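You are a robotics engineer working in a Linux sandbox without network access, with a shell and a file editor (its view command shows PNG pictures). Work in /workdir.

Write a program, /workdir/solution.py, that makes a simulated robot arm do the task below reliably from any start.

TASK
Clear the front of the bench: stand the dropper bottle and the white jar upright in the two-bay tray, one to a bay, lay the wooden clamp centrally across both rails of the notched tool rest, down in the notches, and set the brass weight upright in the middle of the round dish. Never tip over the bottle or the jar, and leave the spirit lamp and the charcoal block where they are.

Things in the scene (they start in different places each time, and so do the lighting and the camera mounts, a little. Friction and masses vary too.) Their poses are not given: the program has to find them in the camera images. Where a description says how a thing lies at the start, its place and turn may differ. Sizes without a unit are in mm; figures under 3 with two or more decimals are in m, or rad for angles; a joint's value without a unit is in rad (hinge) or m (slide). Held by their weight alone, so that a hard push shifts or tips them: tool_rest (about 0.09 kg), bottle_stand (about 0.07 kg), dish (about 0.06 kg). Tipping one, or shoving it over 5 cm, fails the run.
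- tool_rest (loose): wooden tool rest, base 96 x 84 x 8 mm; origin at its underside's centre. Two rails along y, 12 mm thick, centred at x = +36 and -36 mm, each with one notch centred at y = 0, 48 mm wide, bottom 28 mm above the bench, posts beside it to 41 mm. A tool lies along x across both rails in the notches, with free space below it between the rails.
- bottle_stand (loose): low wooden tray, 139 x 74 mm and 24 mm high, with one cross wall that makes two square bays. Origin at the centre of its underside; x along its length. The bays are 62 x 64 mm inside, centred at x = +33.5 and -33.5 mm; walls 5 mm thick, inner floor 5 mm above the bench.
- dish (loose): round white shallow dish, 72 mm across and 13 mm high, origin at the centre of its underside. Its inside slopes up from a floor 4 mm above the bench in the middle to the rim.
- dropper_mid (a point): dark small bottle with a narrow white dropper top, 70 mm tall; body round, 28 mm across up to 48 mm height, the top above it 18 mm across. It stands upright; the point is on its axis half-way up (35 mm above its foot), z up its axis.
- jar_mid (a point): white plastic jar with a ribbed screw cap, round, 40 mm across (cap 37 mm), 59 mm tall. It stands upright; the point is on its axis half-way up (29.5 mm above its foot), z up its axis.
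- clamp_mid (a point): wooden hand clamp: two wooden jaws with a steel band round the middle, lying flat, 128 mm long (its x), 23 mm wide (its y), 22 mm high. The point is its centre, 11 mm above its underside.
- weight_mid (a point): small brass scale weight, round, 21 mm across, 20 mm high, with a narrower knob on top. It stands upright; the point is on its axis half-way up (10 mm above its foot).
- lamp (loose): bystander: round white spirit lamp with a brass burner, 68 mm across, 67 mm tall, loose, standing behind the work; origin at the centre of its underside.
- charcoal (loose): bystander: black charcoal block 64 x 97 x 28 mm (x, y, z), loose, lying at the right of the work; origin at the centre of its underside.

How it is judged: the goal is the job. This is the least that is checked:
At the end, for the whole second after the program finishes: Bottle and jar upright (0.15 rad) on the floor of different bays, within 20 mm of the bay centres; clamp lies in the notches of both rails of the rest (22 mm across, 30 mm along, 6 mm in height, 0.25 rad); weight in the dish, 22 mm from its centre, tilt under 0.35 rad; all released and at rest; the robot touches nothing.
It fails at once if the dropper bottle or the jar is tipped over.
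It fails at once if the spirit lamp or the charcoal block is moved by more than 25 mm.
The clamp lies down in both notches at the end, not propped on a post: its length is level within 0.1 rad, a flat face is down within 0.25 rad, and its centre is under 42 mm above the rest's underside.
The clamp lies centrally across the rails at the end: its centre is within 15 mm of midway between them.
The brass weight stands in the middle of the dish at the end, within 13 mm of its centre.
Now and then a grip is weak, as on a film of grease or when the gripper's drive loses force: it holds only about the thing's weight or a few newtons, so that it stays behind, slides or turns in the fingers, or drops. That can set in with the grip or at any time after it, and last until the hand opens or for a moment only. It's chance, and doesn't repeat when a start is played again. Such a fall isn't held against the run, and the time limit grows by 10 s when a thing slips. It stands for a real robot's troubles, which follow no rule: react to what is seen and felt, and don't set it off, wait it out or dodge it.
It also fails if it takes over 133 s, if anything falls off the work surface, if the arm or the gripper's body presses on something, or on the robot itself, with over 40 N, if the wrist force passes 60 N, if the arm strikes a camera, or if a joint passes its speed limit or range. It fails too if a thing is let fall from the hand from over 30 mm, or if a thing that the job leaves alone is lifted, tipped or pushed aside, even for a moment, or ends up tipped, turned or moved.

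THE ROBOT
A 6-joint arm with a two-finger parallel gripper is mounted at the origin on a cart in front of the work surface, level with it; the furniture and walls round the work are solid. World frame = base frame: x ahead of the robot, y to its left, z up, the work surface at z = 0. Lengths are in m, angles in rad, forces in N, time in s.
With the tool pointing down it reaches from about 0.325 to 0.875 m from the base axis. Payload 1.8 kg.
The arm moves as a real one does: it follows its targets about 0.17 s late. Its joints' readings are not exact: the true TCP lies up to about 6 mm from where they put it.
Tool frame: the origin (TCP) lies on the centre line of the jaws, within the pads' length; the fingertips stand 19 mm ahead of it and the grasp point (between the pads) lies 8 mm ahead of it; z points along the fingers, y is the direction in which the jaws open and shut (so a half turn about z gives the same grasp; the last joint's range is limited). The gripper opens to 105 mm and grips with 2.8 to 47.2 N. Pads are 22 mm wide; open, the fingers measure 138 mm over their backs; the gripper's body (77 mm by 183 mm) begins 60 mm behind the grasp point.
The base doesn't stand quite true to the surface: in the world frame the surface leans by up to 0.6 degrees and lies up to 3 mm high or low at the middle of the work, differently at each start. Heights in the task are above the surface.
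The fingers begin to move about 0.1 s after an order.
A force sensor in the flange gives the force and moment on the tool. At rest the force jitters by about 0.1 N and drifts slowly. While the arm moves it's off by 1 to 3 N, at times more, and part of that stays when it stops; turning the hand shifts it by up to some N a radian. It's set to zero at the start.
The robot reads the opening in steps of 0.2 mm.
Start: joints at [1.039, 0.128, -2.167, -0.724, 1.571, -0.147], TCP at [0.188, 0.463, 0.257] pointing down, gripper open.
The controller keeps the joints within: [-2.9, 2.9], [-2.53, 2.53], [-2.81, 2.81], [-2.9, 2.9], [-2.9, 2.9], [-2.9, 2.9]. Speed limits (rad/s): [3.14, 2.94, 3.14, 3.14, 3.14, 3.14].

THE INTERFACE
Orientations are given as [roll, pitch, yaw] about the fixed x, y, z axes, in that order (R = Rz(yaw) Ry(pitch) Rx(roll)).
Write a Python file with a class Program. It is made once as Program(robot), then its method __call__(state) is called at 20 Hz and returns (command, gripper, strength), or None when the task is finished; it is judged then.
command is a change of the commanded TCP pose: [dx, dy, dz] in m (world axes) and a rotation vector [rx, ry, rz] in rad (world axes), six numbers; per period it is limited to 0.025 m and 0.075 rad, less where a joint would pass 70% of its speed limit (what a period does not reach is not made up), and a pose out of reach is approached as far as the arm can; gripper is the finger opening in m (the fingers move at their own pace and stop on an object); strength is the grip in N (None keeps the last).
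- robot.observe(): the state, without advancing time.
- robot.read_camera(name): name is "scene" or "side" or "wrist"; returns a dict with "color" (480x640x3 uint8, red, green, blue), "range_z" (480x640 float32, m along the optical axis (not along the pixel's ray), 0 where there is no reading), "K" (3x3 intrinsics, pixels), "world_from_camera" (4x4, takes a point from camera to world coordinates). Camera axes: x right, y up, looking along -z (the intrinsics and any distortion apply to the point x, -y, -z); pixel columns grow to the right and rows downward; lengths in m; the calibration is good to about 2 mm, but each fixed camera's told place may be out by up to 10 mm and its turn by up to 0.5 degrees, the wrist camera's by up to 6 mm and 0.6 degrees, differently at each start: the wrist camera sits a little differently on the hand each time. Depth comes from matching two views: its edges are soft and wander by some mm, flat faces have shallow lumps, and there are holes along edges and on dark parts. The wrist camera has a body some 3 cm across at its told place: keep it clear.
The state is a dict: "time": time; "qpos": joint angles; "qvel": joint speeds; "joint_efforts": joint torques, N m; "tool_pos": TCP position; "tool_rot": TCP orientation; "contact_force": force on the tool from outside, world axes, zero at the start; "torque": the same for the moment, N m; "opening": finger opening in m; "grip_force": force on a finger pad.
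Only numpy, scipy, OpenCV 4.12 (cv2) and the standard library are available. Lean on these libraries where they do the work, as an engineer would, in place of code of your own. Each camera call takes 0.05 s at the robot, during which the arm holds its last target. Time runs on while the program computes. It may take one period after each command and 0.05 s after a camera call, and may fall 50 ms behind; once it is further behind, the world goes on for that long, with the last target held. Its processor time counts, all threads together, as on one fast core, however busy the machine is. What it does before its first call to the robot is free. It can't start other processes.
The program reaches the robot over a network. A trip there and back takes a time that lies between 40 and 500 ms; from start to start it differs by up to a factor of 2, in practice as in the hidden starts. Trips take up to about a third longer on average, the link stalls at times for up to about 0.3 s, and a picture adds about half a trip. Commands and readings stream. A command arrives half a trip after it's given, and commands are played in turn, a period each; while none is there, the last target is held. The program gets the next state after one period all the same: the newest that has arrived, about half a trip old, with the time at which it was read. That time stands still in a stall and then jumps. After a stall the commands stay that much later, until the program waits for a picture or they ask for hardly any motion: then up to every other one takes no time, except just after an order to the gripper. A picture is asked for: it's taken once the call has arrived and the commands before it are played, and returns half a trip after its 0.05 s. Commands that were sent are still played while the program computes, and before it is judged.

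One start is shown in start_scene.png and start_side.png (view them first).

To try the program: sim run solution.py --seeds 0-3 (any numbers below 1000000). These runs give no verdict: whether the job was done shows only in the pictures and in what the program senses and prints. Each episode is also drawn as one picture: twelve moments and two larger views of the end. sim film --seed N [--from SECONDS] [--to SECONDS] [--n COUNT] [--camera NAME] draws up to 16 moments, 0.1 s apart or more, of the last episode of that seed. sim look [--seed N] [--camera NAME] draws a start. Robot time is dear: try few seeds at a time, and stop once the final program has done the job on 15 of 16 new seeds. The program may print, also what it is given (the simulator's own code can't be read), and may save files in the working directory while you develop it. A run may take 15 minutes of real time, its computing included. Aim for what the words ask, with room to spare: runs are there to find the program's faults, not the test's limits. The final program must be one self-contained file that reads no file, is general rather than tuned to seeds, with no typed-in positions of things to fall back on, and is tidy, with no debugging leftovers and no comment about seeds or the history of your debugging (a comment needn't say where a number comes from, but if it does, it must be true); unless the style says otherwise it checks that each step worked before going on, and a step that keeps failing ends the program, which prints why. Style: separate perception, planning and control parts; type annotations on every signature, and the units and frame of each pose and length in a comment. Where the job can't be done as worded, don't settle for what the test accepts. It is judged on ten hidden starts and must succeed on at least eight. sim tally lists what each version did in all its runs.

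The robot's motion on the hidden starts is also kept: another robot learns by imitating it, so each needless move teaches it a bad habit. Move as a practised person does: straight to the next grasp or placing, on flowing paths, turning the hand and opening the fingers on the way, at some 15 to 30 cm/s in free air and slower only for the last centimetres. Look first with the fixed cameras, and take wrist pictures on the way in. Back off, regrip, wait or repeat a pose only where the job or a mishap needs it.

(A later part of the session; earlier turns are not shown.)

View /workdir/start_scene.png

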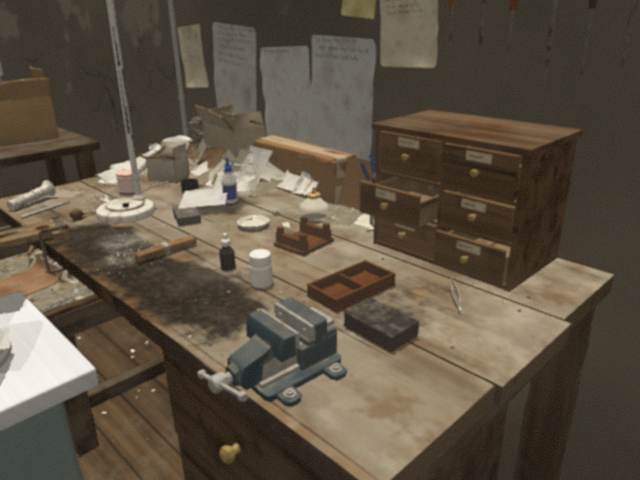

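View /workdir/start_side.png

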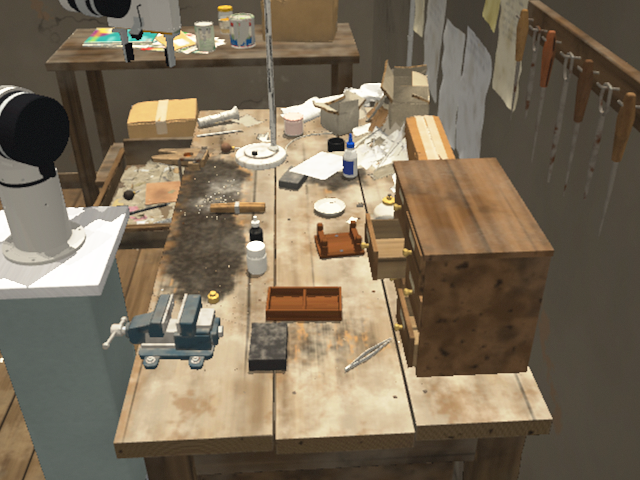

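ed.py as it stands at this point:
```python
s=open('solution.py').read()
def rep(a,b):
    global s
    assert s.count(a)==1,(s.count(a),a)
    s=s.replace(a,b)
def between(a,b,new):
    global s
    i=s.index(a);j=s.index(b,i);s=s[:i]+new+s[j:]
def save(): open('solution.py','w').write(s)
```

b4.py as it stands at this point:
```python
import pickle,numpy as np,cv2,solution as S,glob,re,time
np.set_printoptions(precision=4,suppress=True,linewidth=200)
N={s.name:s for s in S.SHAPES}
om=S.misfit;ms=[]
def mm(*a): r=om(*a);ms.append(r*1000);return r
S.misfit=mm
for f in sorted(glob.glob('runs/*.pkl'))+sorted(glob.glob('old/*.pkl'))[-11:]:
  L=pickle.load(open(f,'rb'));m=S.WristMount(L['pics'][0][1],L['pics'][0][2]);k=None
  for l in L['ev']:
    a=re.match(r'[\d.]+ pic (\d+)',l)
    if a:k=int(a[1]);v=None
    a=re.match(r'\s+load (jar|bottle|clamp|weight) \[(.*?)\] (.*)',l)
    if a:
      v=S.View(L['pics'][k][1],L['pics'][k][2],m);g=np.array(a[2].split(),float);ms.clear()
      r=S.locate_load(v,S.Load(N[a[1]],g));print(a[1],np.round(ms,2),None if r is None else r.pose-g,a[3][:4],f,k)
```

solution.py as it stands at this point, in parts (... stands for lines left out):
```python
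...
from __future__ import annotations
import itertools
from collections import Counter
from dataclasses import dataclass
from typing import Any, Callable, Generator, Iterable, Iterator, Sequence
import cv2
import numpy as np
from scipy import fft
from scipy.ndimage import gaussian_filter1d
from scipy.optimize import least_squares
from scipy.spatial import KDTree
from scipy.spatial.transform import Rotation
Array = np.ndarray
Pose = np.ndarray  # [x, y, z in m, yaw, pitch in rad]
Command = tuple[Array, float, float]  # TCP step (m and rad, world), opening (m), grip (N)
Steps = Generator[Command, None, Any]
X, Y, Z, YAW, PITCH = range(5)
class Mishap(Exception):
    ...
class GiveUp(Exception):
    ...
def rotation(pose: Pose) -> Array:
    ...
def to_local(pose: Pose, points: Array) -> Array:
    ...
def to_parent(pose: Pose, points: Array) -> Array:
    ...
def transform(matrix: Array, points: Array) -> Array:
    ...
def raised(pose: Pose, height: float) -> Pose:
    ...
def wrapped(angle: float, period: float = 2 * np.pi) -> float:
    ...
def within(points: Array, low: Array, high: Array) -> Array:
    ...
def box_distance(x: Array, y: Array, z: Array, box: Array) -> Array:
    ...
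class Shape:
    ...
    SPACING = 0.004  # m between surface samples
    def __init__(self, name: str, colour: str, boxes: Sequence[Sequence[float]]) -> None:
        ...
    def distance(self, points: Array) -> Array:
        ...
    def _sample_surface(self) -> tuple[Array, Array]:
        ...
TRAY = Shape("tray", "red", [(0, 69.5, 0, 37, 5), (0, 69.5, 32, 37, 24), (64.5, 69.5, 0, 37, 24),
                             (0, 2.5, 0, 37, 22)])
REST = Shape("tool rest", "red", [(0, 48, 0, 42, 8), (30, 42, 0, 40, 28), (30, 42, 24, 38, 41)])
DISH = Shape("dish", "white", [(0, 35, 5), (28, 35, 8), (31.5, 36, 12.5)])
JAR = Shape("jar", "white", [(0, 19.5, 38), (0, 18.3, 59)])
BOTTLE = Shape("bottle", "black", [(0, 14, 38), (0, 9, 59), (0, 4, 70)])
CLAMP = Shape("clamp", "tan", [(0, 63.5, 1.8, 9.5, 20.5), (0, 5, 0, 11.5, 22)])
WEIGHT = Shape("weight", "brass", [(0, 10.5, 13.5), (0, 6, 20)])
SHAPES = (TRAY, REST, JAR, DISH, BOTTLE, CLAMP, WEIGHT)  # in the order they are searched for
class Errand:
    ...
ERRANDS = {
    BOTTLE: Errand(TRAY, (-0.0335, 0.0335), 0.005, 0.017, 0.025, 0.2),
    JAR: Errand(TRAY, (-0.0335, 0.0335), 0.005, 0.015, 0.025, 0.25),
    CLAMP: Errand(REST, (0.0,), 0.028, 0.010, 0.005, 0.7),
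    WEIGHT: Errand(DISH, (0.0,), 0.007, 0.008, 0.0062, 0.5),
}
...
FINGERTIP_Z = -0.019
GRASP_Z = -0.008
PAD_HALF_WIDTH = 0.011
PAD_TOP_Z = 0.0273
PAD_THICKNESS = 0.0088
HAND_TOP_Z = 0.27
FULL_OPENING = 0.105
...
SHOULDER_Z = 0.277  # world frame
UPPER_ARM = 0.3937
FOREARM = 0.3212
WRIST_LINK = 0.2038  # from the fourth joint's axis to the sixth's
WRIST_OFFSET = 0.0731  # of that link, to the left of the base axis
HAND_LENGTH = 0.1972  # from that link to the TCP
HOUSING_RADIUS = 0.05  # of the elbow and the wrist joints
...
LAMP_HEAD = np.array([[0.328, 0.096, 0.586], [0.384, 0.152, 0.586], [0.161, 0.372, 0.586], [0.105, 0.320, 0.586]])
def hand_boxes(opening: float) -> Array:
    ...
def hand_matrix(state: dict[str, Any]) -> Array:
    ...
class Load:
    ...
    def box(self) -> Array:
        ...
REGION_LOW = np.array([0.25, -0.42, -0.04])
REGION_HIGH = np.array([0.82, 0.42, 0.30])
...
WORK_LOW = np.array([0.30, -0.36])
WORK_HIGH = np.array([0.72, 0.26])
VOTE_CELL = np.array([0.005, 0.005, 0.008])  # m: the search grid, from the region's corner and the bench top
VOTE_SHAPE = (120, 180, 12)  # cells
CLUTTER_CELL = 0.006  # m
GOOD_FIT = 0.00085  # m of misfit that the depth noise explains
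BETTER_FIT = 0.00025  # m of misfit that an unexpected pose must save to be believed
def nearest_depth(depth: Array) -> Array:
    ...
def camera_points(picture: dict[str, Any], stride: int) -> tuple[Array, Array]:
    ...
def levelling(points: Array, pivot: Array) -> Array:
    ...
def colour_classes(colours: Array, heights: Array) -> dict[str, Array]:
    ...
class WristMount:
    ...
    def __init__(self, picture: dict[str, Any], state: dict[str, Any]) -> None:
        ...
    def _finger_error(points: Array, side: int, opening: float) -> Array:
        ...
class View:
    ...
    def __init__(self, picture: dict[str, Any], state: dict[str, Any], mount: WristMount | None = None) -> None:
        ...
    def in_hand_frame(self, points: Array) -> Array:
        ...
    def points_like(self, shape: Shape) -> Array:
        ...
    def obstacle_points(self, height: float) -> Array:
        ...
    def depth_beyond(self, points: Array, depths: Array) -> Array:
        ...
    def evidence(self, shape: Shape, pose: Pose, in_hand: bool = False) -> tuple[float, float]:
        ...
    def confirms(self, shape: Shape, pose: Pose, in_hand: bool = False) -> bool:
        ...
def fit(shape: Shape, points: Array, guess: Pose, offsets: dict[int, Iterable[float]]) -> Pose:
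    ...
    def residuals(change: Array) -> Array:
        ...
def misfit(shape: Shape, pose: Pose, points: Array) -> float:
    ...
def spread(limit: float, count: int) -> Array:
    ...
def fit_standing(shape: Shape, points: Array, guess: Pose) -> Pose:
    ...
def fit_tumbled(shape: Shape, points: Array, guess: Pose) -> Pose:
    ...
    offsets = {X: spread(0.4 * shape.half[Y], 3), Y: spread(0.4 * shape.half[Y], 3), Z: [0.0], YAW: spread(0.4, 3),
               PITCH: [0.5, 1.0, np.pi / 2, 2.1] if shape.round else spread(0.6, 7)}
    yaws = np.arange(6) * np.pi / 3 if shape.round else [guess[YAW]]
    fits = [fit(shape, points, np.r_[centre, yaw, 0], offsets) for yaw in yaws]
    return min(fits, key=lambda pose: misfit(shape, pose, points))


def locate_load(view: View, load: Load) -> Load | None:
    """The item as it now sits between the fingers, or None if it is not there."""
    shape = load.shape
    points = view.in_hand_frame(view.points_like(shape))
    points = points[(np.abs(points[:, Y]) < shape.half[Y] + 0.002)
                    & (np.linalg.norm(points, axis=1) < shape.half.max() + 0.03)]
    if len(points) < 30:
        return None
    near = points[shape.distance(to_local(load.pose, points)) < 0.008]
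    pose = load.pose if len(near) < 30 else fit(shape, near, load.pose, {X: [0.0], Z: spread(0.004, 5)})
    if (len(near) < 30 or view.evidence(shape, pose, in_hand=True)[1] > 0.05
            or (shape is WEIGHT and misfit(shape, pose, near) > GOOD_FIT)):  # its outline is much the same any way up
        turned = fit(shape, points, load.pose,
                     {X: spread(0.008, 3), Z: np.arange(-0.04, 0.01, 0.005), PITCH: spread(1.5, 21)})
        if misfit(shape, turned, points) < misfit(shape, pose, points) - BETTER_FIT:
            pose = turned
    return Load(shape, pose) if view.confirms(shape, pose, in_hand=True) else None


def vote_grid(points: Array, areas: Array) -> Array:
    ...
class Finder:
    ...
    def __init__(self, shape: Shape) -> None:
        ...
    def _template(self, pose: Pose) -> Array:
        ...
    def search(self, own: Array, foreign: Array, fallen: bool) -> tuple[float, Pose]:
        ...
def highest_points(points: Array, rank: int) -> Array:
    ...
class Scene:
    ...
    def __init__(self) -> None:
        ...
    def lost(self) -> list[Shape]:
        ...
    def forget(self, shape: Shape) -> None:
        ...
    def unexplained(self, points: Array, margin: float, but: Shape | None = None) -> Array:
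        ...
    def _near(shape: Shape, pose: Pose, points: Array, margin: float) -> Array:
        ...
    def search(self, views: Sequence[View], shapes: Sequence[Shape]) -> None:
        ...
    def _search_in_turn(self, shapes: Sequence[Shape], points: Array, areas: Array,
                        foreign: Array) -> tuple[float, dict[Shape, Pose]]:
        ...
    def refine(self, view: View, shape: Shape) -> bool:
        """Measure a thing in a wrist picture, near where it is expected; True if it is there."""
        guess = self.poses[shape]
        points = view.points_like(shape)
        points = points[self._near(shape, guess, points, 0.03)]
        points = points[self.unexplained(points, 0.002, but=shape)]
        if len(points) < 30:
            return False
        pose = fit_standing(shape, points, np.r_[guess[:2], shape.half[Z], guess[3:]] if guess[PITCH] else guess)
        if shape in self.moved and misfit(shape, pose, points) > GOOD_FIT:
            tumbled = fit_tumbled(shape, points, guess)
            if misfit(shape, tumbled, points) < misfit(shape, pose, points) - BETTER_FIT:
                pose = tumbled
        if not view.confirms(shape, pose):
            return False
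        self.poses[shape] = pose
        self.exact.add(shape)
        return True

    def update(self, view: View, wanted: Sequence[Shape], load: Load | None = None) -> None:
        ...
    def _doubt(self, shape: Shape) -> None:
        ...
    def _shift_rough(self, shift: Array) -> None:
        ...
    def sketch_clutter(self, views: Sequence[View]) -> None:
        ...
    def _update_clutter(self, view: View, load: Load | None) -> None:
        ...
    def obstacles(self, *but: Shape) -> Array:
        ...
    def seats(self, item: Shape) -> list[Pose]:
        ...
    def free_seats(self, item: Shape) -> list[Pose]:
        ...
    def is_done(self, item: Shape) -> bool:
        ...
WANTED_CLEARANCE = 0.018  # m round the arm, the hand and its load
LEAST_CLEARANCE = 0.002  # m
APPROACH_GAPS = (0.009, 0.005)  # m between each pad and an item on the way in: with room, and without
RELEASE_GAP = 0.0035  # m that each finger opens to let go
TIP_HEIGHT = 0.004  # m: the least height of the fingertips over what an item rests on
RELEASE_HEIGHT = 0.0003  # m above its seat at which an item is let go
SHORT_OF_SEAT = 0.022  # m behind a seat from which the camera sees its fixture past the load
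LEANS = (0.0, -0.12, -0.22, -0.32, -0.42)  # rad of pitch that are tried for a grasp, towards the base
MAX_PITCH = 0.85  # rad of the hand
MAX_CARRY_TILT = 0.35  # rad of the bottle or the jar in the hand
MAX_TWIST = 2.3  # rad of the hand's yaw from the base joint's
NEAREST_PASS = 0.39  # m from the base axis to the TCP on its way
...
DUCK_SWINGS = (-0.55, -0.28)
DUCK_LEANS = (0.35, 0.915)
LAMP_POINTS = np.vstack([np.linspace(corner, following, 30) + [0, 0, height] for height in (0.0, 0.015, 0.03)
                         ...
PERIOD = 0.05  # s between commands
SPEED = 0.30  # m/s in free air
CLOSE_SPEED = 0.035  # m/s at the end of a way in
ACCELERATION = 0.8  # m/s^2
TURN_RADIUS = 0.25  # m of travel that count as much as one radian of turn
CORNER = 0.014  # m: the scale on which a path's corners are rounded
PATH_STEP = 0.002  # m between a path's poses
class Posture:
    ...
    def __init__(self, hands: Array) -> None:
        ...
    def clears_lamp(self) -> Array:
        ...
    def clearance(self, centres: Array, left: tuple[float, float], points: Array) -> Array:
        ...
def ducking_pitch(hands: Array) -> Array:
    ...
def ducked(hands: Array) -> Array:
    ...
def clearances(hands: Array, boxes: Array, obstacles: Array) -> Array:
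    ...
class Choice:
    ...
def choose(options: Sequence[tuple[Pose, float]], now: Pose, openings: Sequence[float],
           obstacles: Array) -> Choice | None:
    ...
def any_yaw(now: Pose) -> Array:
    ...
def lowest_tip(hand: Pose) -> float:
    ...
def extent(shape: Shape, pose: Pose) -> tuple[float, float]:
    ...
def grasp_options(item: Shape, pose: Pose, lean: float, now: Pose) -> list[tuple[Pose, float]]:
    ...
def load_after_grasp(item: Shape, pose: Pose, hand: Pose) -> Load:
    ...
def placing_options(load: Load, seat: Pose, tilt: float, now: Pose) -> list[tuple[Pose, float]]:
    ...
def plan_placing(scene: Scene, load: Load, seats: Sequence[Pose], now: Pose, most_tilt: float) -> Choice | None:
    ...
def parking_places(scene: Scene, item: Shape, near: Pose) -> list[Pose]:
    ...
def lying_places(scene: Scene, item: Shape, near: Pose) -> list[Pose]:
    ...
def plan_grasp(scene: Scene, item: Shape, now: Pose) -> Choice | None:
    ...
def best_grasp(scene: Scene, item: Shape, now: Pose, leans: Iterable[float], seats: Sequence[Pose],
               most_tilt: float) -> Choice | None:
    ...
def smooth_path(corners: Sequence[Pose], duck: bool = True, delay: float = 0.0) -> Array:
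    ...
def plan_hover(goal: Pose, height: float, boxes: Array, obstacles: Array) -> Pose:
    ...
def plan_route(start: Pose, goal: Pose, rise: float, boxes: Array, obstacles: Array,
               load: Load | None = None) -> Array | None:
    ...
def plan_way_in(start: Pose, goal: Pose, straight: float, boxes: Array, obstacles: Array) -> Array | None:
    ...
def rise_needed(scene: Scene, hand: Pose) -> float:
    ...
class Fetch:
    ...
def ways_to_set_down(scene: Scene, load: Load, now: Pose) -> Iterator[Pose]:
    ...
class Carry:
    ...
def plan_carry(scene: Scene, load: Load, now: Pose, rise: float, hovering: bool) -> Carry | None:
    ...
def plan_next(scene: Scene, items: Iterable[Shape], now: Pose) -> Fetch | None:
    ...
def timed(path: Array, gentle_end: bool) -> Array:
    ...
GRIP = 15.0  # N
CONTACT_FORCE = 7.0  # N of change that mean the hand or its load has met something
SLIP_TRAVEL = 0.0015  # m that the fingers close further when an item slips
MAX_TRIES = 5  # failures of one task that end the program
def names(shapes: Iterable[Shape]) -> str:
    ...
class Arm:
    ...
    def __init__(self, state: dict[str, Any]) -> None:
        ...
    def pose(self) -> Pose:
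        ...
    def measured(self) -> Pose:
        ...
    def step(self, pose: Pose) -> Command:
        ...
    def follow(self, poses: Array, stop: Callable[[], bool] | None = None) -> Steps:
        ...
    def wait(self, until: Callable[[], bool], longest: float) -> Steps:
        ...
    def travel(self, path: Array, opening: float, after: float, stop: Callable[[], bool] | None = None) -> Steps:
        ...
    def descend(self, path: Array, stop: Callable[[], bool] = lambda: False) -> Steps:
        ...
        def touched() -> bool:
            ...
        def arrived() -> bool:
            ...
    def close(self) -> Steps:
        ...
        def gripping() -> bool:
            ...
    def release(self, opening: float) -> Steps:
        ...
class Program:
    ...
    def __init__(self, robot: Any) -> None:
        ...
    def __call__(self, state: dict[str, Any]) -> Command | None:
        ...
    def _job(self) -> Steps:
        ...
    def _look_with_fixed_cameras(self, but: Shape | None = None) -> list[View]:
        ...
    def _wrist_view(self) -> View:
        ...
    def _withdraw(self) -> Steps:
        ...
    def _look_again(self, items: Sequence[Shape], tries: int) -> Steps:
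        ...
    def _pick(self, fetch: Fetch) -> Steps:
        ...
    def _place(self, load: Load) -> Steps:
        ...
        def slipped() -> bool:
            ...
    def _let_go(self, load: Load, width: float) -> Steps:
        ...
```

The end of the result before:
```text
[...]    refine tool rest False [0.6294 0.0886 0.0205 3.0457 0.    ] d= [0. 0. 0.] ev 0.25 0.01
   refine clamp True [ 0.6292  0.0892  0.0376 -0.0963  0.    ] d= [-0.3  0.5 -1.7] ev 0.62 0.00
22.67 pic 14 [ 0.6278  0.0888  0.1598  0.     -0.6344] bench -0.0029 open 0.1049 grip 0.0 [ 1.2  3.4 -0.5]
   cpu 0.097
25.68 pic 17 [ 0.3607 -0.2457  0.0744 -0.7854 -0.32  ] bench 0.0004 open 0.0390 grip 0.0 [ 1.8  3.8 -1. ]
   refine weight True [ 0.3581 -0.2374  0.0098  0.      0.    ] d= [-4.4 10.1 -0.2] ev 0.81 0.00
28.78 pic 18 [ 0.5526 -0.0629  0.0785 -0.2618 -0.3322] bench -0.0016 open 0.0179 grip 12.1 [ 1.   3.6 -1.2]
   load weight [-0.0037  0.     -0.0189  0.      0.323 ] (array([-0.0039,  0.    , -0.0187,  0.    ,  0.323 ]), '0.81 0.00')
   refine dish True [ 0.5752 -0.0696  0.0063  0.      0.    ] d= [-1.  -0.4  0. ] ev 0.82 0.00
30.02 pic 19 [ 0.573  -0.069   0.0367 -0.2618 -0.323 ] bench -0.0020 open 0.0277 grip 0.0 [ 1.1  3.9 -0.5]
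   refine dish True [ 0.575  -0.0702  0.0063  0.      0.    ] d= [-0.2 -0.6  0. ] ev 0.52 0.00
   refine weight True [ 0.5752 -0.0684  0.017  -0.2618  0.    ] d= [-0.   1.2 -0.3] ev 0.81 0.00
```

```bash
cd /workdir; export OMP_NUM_THREADS=1 OPENBLAS_NUM_THREADS=1; cat > c1.py <<'E'
import pickle,numpy as np,glob,re,solution as S
from solution import *
np.set_printoptions(precision=4,suppress=True,linewidth=200)
N={s.name:s for s in SHAPES};sc=Scene();rng=np.random.default_rng(0)
for f in glob.glob('runs/*.pkl')+sorted(glob.glob('old/*.pkl'))[-18:]:
  L=pickle.load(open(f,'rb'));m=WristMount(L['pics'][0][1],L['pics'][0][2]);S_=dict(L['scenes'])
  for k,p in S_.items():
    if k<len(L['pics']) and 'clamp' in p and 'tool rest' in p and 0.028<L['pics'][k][2]['opening']<0.031 and np.hypot(*(p['clamp']-p['tool rest'])[:2])<.01:
      v=View(L['pics'][k][1],L['pics'][k][2],m);out=[];bad=0
      for t in range(12):
        sc.poses={N[a]:b.copy() for a,b in p.items()};sc.exact=set(sc.poses)-{CLAMP};sc.moved={CLAMP}
        sc.poses[CLAMP][:3]+=rng.normal(0,1,3)*[.002,.001,.001];sc.poses[REST][:2]+=rng.normal(0,.0007,2)
        sc.update(v,[CLAMP,REST])
        if REST in sc.poses and CLAMP in sc.poses: out.append(sc.poses[CLAMP]-sc.seats(CLAMP)[0])
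        if not sc.is_done(CLAMP): bad+=1;print('    BAD',sc.poses.get(CLAMP),sc.poses.get(REST),REST in sc.exact,CLAMP in sc.exact)
      out=np.array(out);print(f,k,bad,out[:,:3].min(0)*1000,out[:,:3].max(0)*1000,abs(out[:,4]).max())
E
python3 c1.py; cat > c2.py <<'E'
import pickle,numpy as np,cv2,solution as S
from solution import *
L=pickle.load(open('runs/r17501115.pkl','rb'));ims=[];g=np.array([[0.3581,-0.2374,0.0098]])
for k in (1,2,12,15):
    n,c,s=L['pics'][k];v=View(c,s);K=v.intrinsics
    def pr(p):
        x,y,z=transform(np.linalg.inv(v.camera),p).T;return np.rint(K[0,2]+K[0,0]*x/-z).astype(int),np.rint(K[1,2]-K[1,1]*y/-z).astype(int)
    u,w=pr(g);u,w=u[0],w[0];im=c['color'][...,::-1].copy();a=im[w-30:w+30,u-30:u+30].copy();uu,ww=pr(v.points[v.classes['brass']]);im[ww.clip(0,479),uu.clip(0,639)]=(0,255,0);im[c['range_z']==0]=(255,0,255)
    ims.append(cv2.resize(np.vstack([a,im[w-30:w+30,u-30:u+30]]),None,fx=7,fy=7,interpolation=0))
cv2.imwrite('t.png',np.hstack(ims))
E
python3 c2.py
```

View /workdir/t.png

```text
    BAD [0.6275 0.0264 0.0375 0.0202 0.    ] [0.6147 0.0268 0.0205 0.0298 0.    ] True True
    BAD [0.629  0.0265 0.0375 0.0202 0.    ] [0.6146 0.0253 0.0205 0.0278 0.    ] True True
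    BAD [ 0.6291  0.0265  0.0375  0.0202 -0.0014] [0.6148 0.0267 0.0205 0.0334 0.    ] True True
runs/r17493814.pkl 11 3 [-1.0052 -1.0693 -1.5229] [14.4141  1.1435 -1.3336] 0.0014087840760715928
    BAD [ 0.6289  0.0902  0.0406 -0.0959  0.    ] [0.6299 0.0871 0.0205 3.0457 0.    ] True False
    BAD [ 0.6442  0.0879  0.0374 -0.1043  0.    ] [0.6289 0.0898 0.0205 3.0457 0.    ] True True
    BAD [ 0.6392  0.0885  0.0374 -0.1044  0.    ] [0.6278 0.0889 0.0205 3.0457 0.    ] True True
    BAD [ 0.6279  0.0901  0.04   -0.0959  0.    ] [0.63   0.0895 0.0205 3.0457 0.    ] True False
runs/r17501115.pkl 11 4 [-2.1074 -1.9108 -1.6431] [15.3562  3.1259  1.6204] 0.0
    BAD [ 0.5808 -0.204   0.0374 -0.073   0.    ] [ 0.5662 -0.2026  0.0205  3.0617  0.    ] True True
    BAD [ 0.5808 -0.204   0.0374 -0.073   0.    ] [ 0.5671 -0.2028  0.0205  3.0659  0.    ] True True
old/r15425668.pkl 14 2 [-0.8402 -1.3194 -1.6019] [14.5714  0.9861 -1.409 ] 0.0
    BAD [ 0.6229 -0.0178  0.0374 -0.1344  0.    ] [ 0.6061 -0.0164  0.0205  2.9978  0.    ] True True
    BAD [ 0.6231 -0.0178  0.0374 -0.1343  0.    ] [ 0.6055 -0.0157  0.0205  2.9978  0.    ] True True
    BAD [ 0.622  -0.0177  0.0374 -0.1345  0.    ] [ 0.6063 -0.0164  0.0205  2.9978  0.    ] True True
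    BAD [ 0.6188 -0.0174  0.0374 -0.1308  0.    ] [ 0.6036 -0.0169  0.0205  2.9978  0.    ] True True
old/r15430400.pkl 14 4 [-0.0995 -2.153  -1.6011] [17.6066  1.3078 -1.4096] 0.0
old/r15437594.pkl 14 0 [-0.2764 -0.8062 -1.6589] [ 3.1277  0.3427 -1.5796] 0.0
old/r15439298.pkl 11 0 [-1.7895 -0.0689 -1.4467] [ 2.9043  2.019  -1.327 ] 0.0
    BAD [ 0.5937 -0.2496  0.0375 -0.0984  0.    ] [ 0.5784 -0.2471  0.0205  3.0581  0.    ] True True
    BAD [ 0.5937 -0.2496  0.0375 -0.0986  0.    ] [ 0.5784 -0.2467  0.0205  3.0529  0.    ] True True
old/r15467811.pkl 11 2 [ 1.6284 -2.8866 -1.5178] [15.2908 -0.4558 -1.319 ] 0.0
old/r15478230.pkl 11 0 [-2.3273 -1.3813 -1.3735] [ 1.817   0.8283 -1.3485] 0.0
    BAD [ 0.5519 -0.2176  0.0372 -0.1362  0.    ] [ 0.5396 -0.2154  0.0205  3.0225  0.    ] True True
    BAD [ 0.5519 -0.2176  0.0372 -0.1363  0.    ] [ 0.5395 -0.216   0.0205  3.0226  0.    ] True True
old/r15491544.pkl 14 2 [ 0.9551 -2.1436 -1.7673] [12.4526 -0.2523 -1.5432] 0.0
old/r15505831.pkl 5 0 [-0.7016  0.1745 -2.1832] [ 6.3558  1.5058 -2.065 ] 0.0
    BAD [ 0.5895 -0.1889  0.0373 -0.085   0.    ] [ 0.6101 -0.1895  0.0205 -0.0795  0.    ] True True
    BAD [ 0.5921 -0.1892  0.0373 -0.0865  0.    ] [ 0.6104 -0.1911  0.0205 -0.0795  0.    ] True True
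    BAD [ 0.5974 -0.1896  0.0373 -0.0873  0.    ] [ 0.61   -0.1902  0.0205 -0.0795  0.    ] True True
old/r15703724.pkl 21 3 [-20.5611  -1.1399  -1.6784] [ 2.0217  1.9409 -1.4238] 0.0
    BAD [ 0.5986 -0.1866  0.0374 -0.1073  0.    ] [ 0.5862 -0.1856  0.0205  3.0257  0.    ] True True
    BAD [ 0.5986 -0.1866  0.0374 -0.1073  0.    ] [ 0.5861 -0.1857  0.0205  3.0246  0.    ] True True
    BAD [ 0.5986 -0.1866  0.0374 -0.1073  0.    ] [ 0.5862 -0.1857  0.0205  3.0249  0.    ] True True
    BAD [ 0.5986 -0.1866  0.0374 -0.1073  0.    ] [ 0.5861 -0.186   0.0205  3.0272  0.    ] True True
    BAD [ 0.5986 -0.1866  0.0374 -0.1073  0.    ] [ 0.5861 -0.186   0.0205  3.0293  0.    ] True True
    BAD [ 0.5986 -0.1866  0.0374 -0.1073  0.    ] [ 0.5862 -0.1859  0.0205  3.0272  0.    ] True True
old/r16095882.pkl 19 6 [ 1.2649 -1.0209 -1.6276] [12.5164  0.6328 -1.4461] 0.0
    BAD [ 0.6203 -0.1912  0.0375 -0.0857  0.    ] [ 0.6087 -0.1907  0.0205 -0.0836  0.    ] True True
old/r16182603.pkl 28 1 [-1.0112 -0.9697 -1.5333] [11.5878  0.5378 -1.3578] 0.0
    BAD [ 0.6163  0.0869  0.0374  0.1272 -0.0013] [0.5991 0.0844 0.0205 0.1352 0.    ] True True
old/r16671687.pkl 14 1 [-0.9182  0.3711 -1.5977] [17.1879  2.4625 -1.4548] 0.0012550820774942276
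    BAD [0.6146 0.0869 0.0374 0.1358 0.    ] [0.5998 0.0839 0.0205 0.1404 0.    ] True True
old/r16838941.pkl 14 1 [-0.8383  0.2975 -1.6077] [14.7548  3.0656 -1.4266] 0.0
old/r16937706.pkl 15 0 [-1.7043 -0.7938 -1.4973] [ 2.0869  1.0797 -1.4792] 0.0
old/r16937706.pkl 16 0 [ 0.0189 -0.6693 -1.8863] [ 1.0077 -0.5035 -1.7264] 0.016011520650996793
old/r17257628.pkl 15 0 [-3.9314 -1.0531 -1.7722] [ 4.1179  2.5327 -1.4803] 0.0
```

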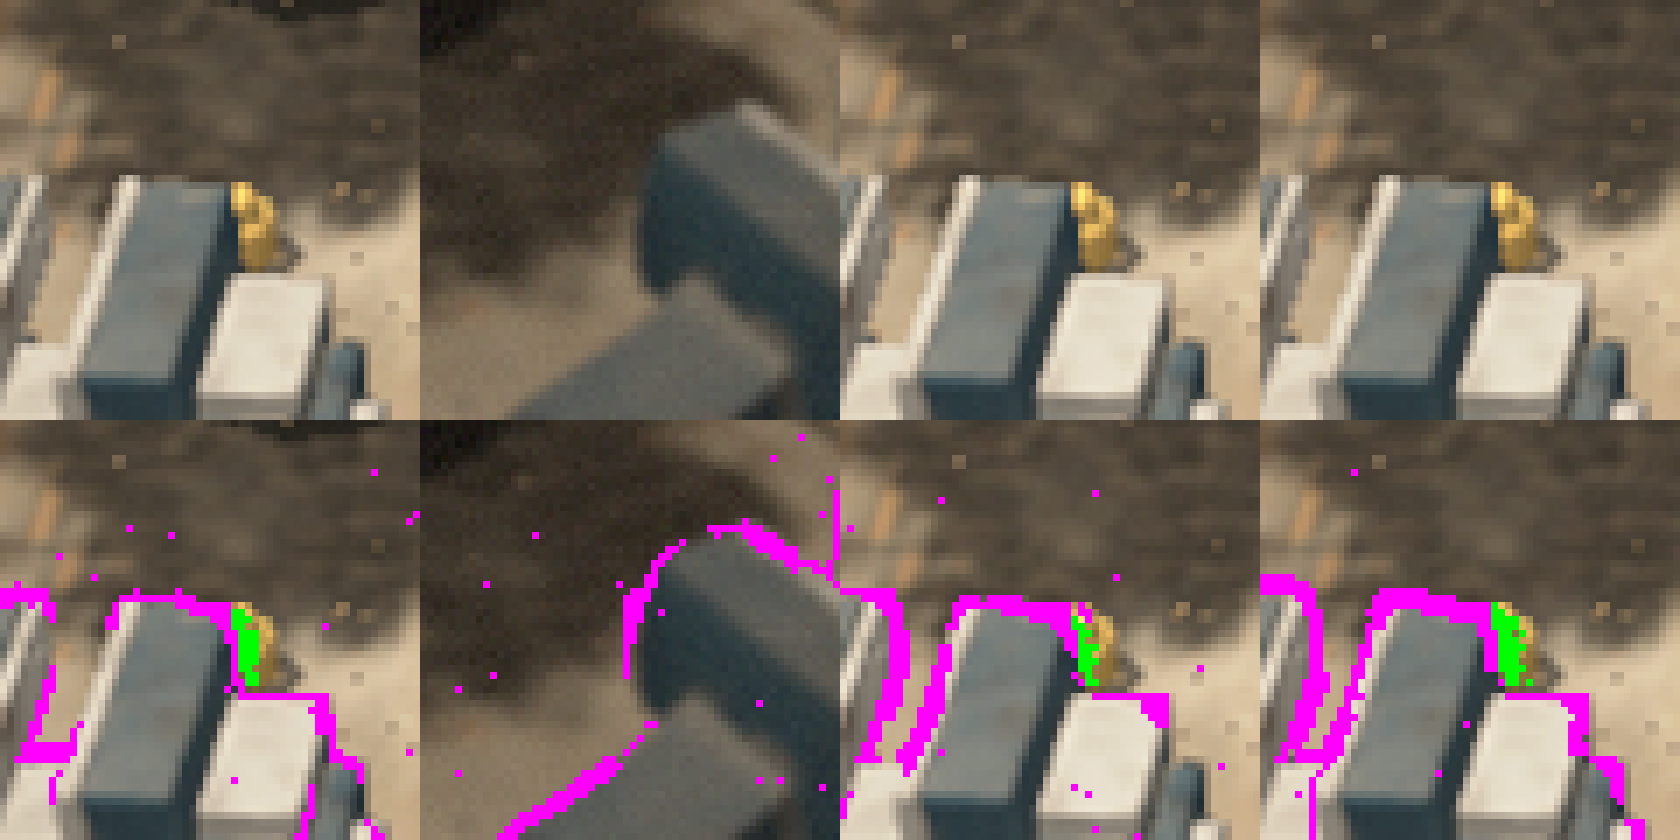

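```bash
cd /workdir; export OMP_NUM_THREADS=1 OPENBLAS_NUM_THREADS=1; cat > p27.py <<'E'
from ed import *
rep('''def locate_load(''','''def fit_lengthwise(view: View, shape: Shape, points: Array, pose: Pose, in_hand: bool = False) -> Pose:
    """Slide a fitted long thing along itself until it covers its points but no space seen to be empty.

    Points alone would let it slide when one end is hidden. Bench frame, or hand frame.
    """
    shifts = spread(0.024, 33)
    poses = [np.r_[to_parent(pose, np.array([shift, 0, 0])), pose[3:]] for shift in shifts]
    local = to_local(pose, points)
    along = local[shape.distance(local * [0, 1, 1]) < 0.001, X]  # of the points within its cross-section
    beyond = np.sum(np.abs(along - shifts[:, None]) > shape.half[X], axis=1) / max(len(along), 1)
    faults = beyond + [view.evidence(shape, trial, in_hand)[1] for trial in poses]
    return np.mean([trial for trial, fault in zip(poses, faults) if fault < faults.min() + 0.01], axis=0)


def locate_load(''')
rep('''        if not view.confirms(shape, pose):
            return False''','''        if shape is CLAMP:
            pose = fit_lengthwise(view, shape, points, pose)
        if not view.confirms(shape, pose):
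            return False''')
rep('''    return Load(shape, pose) if view.confirms''','''    if shape is CLAMP:
        pose = fit_lengthwise(view, shape, points, pose, in_hand=True)
    return Load(shape, pose) if view.confirms''')
save()
E
python3 p27.py; python3 c1.py; python3 b4.py | grep clamp;  cat > c3.py <<'E'
import pickle,numpy as np,glob,re,time,solution as S
from solution import *
np.set_printoptions(precision=1,suppress=True,linewidth=200)
N={s.name:s for s in SHAPES};sc=Scene();rng=np.random.default_rng(0)
for f in glob.glob('runs/*.pkl')+sorted(glob.glob('old/*.pkl'))[-18:]:
  L=pickle.load(open(f,'rb'));m=WristMount(L['pics'][0][1],L['pics'][0][2]);k=None
  for l in L['ev']:
    a=re.match(r'[\d.]+ pic (\d+)',l)
    if a:k=int(a[1])
    a=re.match(r'\s+refine clamp True \[(.*?)\]',l)
    if a and k<len(L['pics']):
      g=np.array(a[1].split(),float)
      if g[2]>.02: continue
      v=View(L['pics'][k][1],L['pics'][k][2],m);o=[];t=time.process_time()
      for _ in range(8):
        sc.poses={CLAMP:g+np.r_[rng.normal(0,.006,2),0,rng.normal(0,.04),0]};sc.exact=set();sc.moved=set()
        o.append(to_local(g,sc.poses[CLAMP][None,:3])[0,0]*np.sign(np.cos(g[3]))*1000 if sc.refine(v,CLAMP) else np.nan)
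      print(f,k,np.array(o),'%.3f'%((time.process_time()-t)/8))
E
python3 c3.py
```

```text
runs/r17493814.pkl 11 0 [-0.4478 -1.0693 -1.543 ] [ 1.5275  0.8561 -1.3336] 0.0014087840760715928
runs/r17501115.pkl 11 0 [-1.1261 -0.4884 -1.6431] [ 0.9266  2.4237 -1.4807] 0.0017440772774494804
old/r15425668.pkl 14 0 [ 0.9998 -1.1304 -1.6019] [ 3.2511  0.8223 -1.409 ] 0.0
old/r15430400.pkl 14 0 [-0.8428 -1.6066 -1.6011] [ 2.5076  1.4082 -1.4096] 0.0
old/r15437594.pkl 14 0 [-1.0192 -0.3815 -1.6589] [ 0.4601  0.448  -1.5796] 0.0
old/r15439298.pkl 11 0 [ 4.0489 -0.1947 -1.4467] [ 7.4024  1.8341 -1.327 ] 0.0
old/r15467811.pkl 11 0 [ 2.3747 -1.6313 -1.5178] [ 2.6028 -0.5303 -1.319 ] 0.0
old/r15478230.pkl 11 0 [-2.3273 -1.3813 -1.3735] [ 1.817   0.8283 -1.3485] 0.0
old/r15491544.pkl 14 0 [ 2.6749 -1.1542 -1.7673] [ 3.3541 -0.2382 -1.5432] 0.0
old/r15505831.pkl 5 0 [ 0.0451  0.2564 -2.1832] [ 2.6209  1.6463 -2.065 ] 0.0
old/r15703724.pkl 21 0 [-3.7724 -1.012  -1.6784] [ 0.5272  0.6235 -1.4238] 0.0
old/r16095882.pkl 19 0 [ 1.1449  0.0712 -1.6276] [ 1.4536  0.6328 -1.4461] 0.0
old/r16182603.pkl 28 0 [ 2.6521 -1.2257 -1.5333] [ 4.2187  0.2819 -1.3578] 0.0
old/r16671687.pkl 14 0 [-0.9182  0.3694 -1.6184] [ 1.3869  1.3228 -1.4548] 0.0012550820774942276
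old/r16838941.pkl 14 0 [-1.1967  0.2975 -1.6077] [ 0.7412  1.1067 -1.4266] 0.0
old/r16937706.pkl 15 0 [-1.7043 -0.7938 -1.4973] [ 2.0869  1.1534 -1.4792] 0.0
old/r16937706.pkl 16 0 [ 0.8722 -0.7345 -1.8863] [ 1.7549 -0.5432 -1.7264] 0.016011520650996793
old/r17257628.pkl 15 0 [-3.34   -0.9404 -1.7722] [ 0.6282  2.6454 -1.4803] 0.0
clamp [] [-0.0024  0.      0.001   0.      0.    ] (arr runs/r17493814.pkl 10
clamp [] [-0.0016  0.      0.0005  0.      0.    ] (arr runs/r17501115.pkl 10
clamp [] [ 0.0009  0.     -0.0004  0.      0.    ] (arr old/r15505831.pkl 4
clamp [] [0.0006 0.     0.0002 0.     0.    ] (arr old/r15703724.pkl 20
clamp [] [0.0003 0.     0.     0.     0.    ] (arr old/r15790259.pkl 13
clamp [] [ 0.0007  0.     -0.0003  0.      0.    ] (arr old/r16095882.pkl 18
clamp [] [0.0007 0.     0.0003 0.     0.    ] (arr old/r16182603.pkl 27
clamp [] [ 0.0012  0.     -0.0003  0.      0.    ] (arr old/r16237744.pkl 13
clamp [] [-0.0012  0.      0.0005  0.      0.    ] (arr old/r16671687.pkl 13
clamp [] [-0.0007  0.      0.0003  0.      0.    ] (arr old/r16838941.pkl 13
clamp [] [0. 0. 0. 0. 0.] (arr old/r16937706.pkl 14
clamp [] [-0.0001  0.     -0.      0.      0.    ] (arr old/r17257628.pkl 14
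runs/r17493814.pkl 3 [ 0.7 -0.2  0.7 -0.2  0.7 -0.2  0.7 -0.2] 0.017
runs/r17493814.pkl 9 [-0.7 -0.8 -0.8 -0.6 -0.8 -0.9 -0.8 -0.4] 0.019
runs/r17501115.pkl 6 [2. 2. 2. 2. 2. 2. 2. 2.] 0.017
runs/r17501115.pkl 9 [-0.8 -0.6 -0.8 -1.  -0.8 -0.6 -0.7 -0.6] 0.017
old/r15425668.pkl 12 [2.3 2.3 2.2 2.3 2.3 2.3 2.3 2.3] 0.017
old/r15430400.pkl 9 [-0.   0.5  0.6  0.6  0.6  0.5  0.6  0.8] 0.016
old/r15430400.pkl 12 [-0.6 -0.6 -0.6 -0.6 -0.6 -0.7 -0.7 -0.6] 0.017
old/r15437594.pkl 12 [-3. -3. -3. -3. -3. -3. -3. -3.] 0.016
old/r15439298.pkl 9 [-0.1 -0.   0.6 -0.  -0.6 -0.7 -0.7 -0.5] 0.018
old/r15467811.pkl 3 [ 0.7 -0.1 -0.   0.7  0.7  0.7 -0.  -0.1] 0.017
old/r15467811.pkl 9 [0.7 0.7 0.7 0.9 0.7 0.7 0.9 0.7] 0.017
old/r15478230.pkl 3 [-1.5 -2.1 -1.5 -2.1 -1.5 -2.2 -1.8 -1.5] 0.019
old/r15478230.pkl 9 [ 0.   0.   0.  -0.2  0.   0.   0.   0. ] 0.018
old/r15491544.pkl 3 [1.4 1.2 1.1 1.5 1.  1.2 1.  1.5] 0.018
old/r15491544.pkl 12 [1.5 0.8 0.8 1.5 0.8 0.8 1.5 0.8] 0.015
old/r15505831.pkl 3 [1.5 1.5 1.3 1.5 1.5 1.5 1.5 1.5] 0.019
old/r15620175.pkl 5 [ 0.1 -0.1 -0.5  0.  -0.1 -0.3  0.   0. ] 0.017
old/r15703724.pkl 10 [-0.7 -0.8 -0.7 -0.8 -0.7 -0.7 -0.7 -0.7] 0.016
old/r15703724.pkl 15 [1.7 1.7 1.7 1.7 1.7 1.7 1.7 1.7] 0.019
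old/r15703724.pkl 19 [2.2 1.5 1.5 1.5 1.5 1.5 1.5 1.5] 0.016
old/r15790259.pkl 3 [-0.  -1.  -0.5 -0.  -0.5 -0.  -0.9 -0.3] 0.015
old/r15790259.pkl 12 [1.5 1.5 1.5 1.5 1.5 1.5 1.5 1.5] 0.016
old/r16095882.pkl 5 [-0.8  0.1 -0.6 -0.6 -0.6 -0.6 -0.6 -0.6] 0.017
old/r16095882.pkl 12 [-0.7  0.2  0.2 -0.7  0.2 -0.7 -0.7 -0.7] 0.015
old/r16095882.pkl 13 [0.8 0.8 1.4 0.8 0.8 0.8 0.8 0.8] 0.015
old/r16095882.pkl 17 [ 0.6 -0.   0.3 -0.2  0.   1.1  0.5  0.3] 0.017
old/r16182603.pkl 14 [-0.3 -0.1  0.1 -0.1 -0.3 -0.1 -0.3 -0.1] 0.016
old/r16182603.pkl 22 [1. 1. 1. 1. 1. 1. 1. 1.] 0.016
old/r16182603.pkl 26 [2.2 1.9 1.9 1.9 1.9 1.9 1.9 1.9] 0.016
old/r16237744.pkl 3 [3.7 4.7 4.5 3.7 3.7 3.7 3.6 3.7] 0.016
old/r16237744.pkl 12 [2.1 2.1 2.1 2.1 2.1 2.1 2.1 2.1] 0.016
old/r16671687.pkl 3 [-0.3 -0.5 -0.4 -0.5 -0.4  0.  -0.3  0.8] 0.015
old/r16671687.pkl 12 [ 0.   0.  -0.3  0.3 -0.2 -0.1 -0.2  0. ] 0.017
old/r16838941.pkl 3 [3.5 4.6 4.3 4.7 4.6 4.5 4.6 4.5] 0.016
old/r16838941.pkl 12 [1.1 1.1 1.1 1.2 1.2 1.1 1.2 1.1] 0.017
old/r16937706.pkl 10 [-0.8 -0.8 -0.8 -0.5 -0.6 -0.8 -0.  -0.8] 0.015
old/r16937706.pkl 13 [0.8 0.8 0.8 0.9 0.8 0.8 0.8 0.8] 0.016
old/r17257628.pkl 10 [-0.8 -0.8 -0.8 -1.  -0.8 -0.8 -1.  -1.2] 0.015
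old/r17257628.pkl 13 [1.5 1.5 1.5 1.5 1.5 1.5 1.5 1.5] 0.015
```

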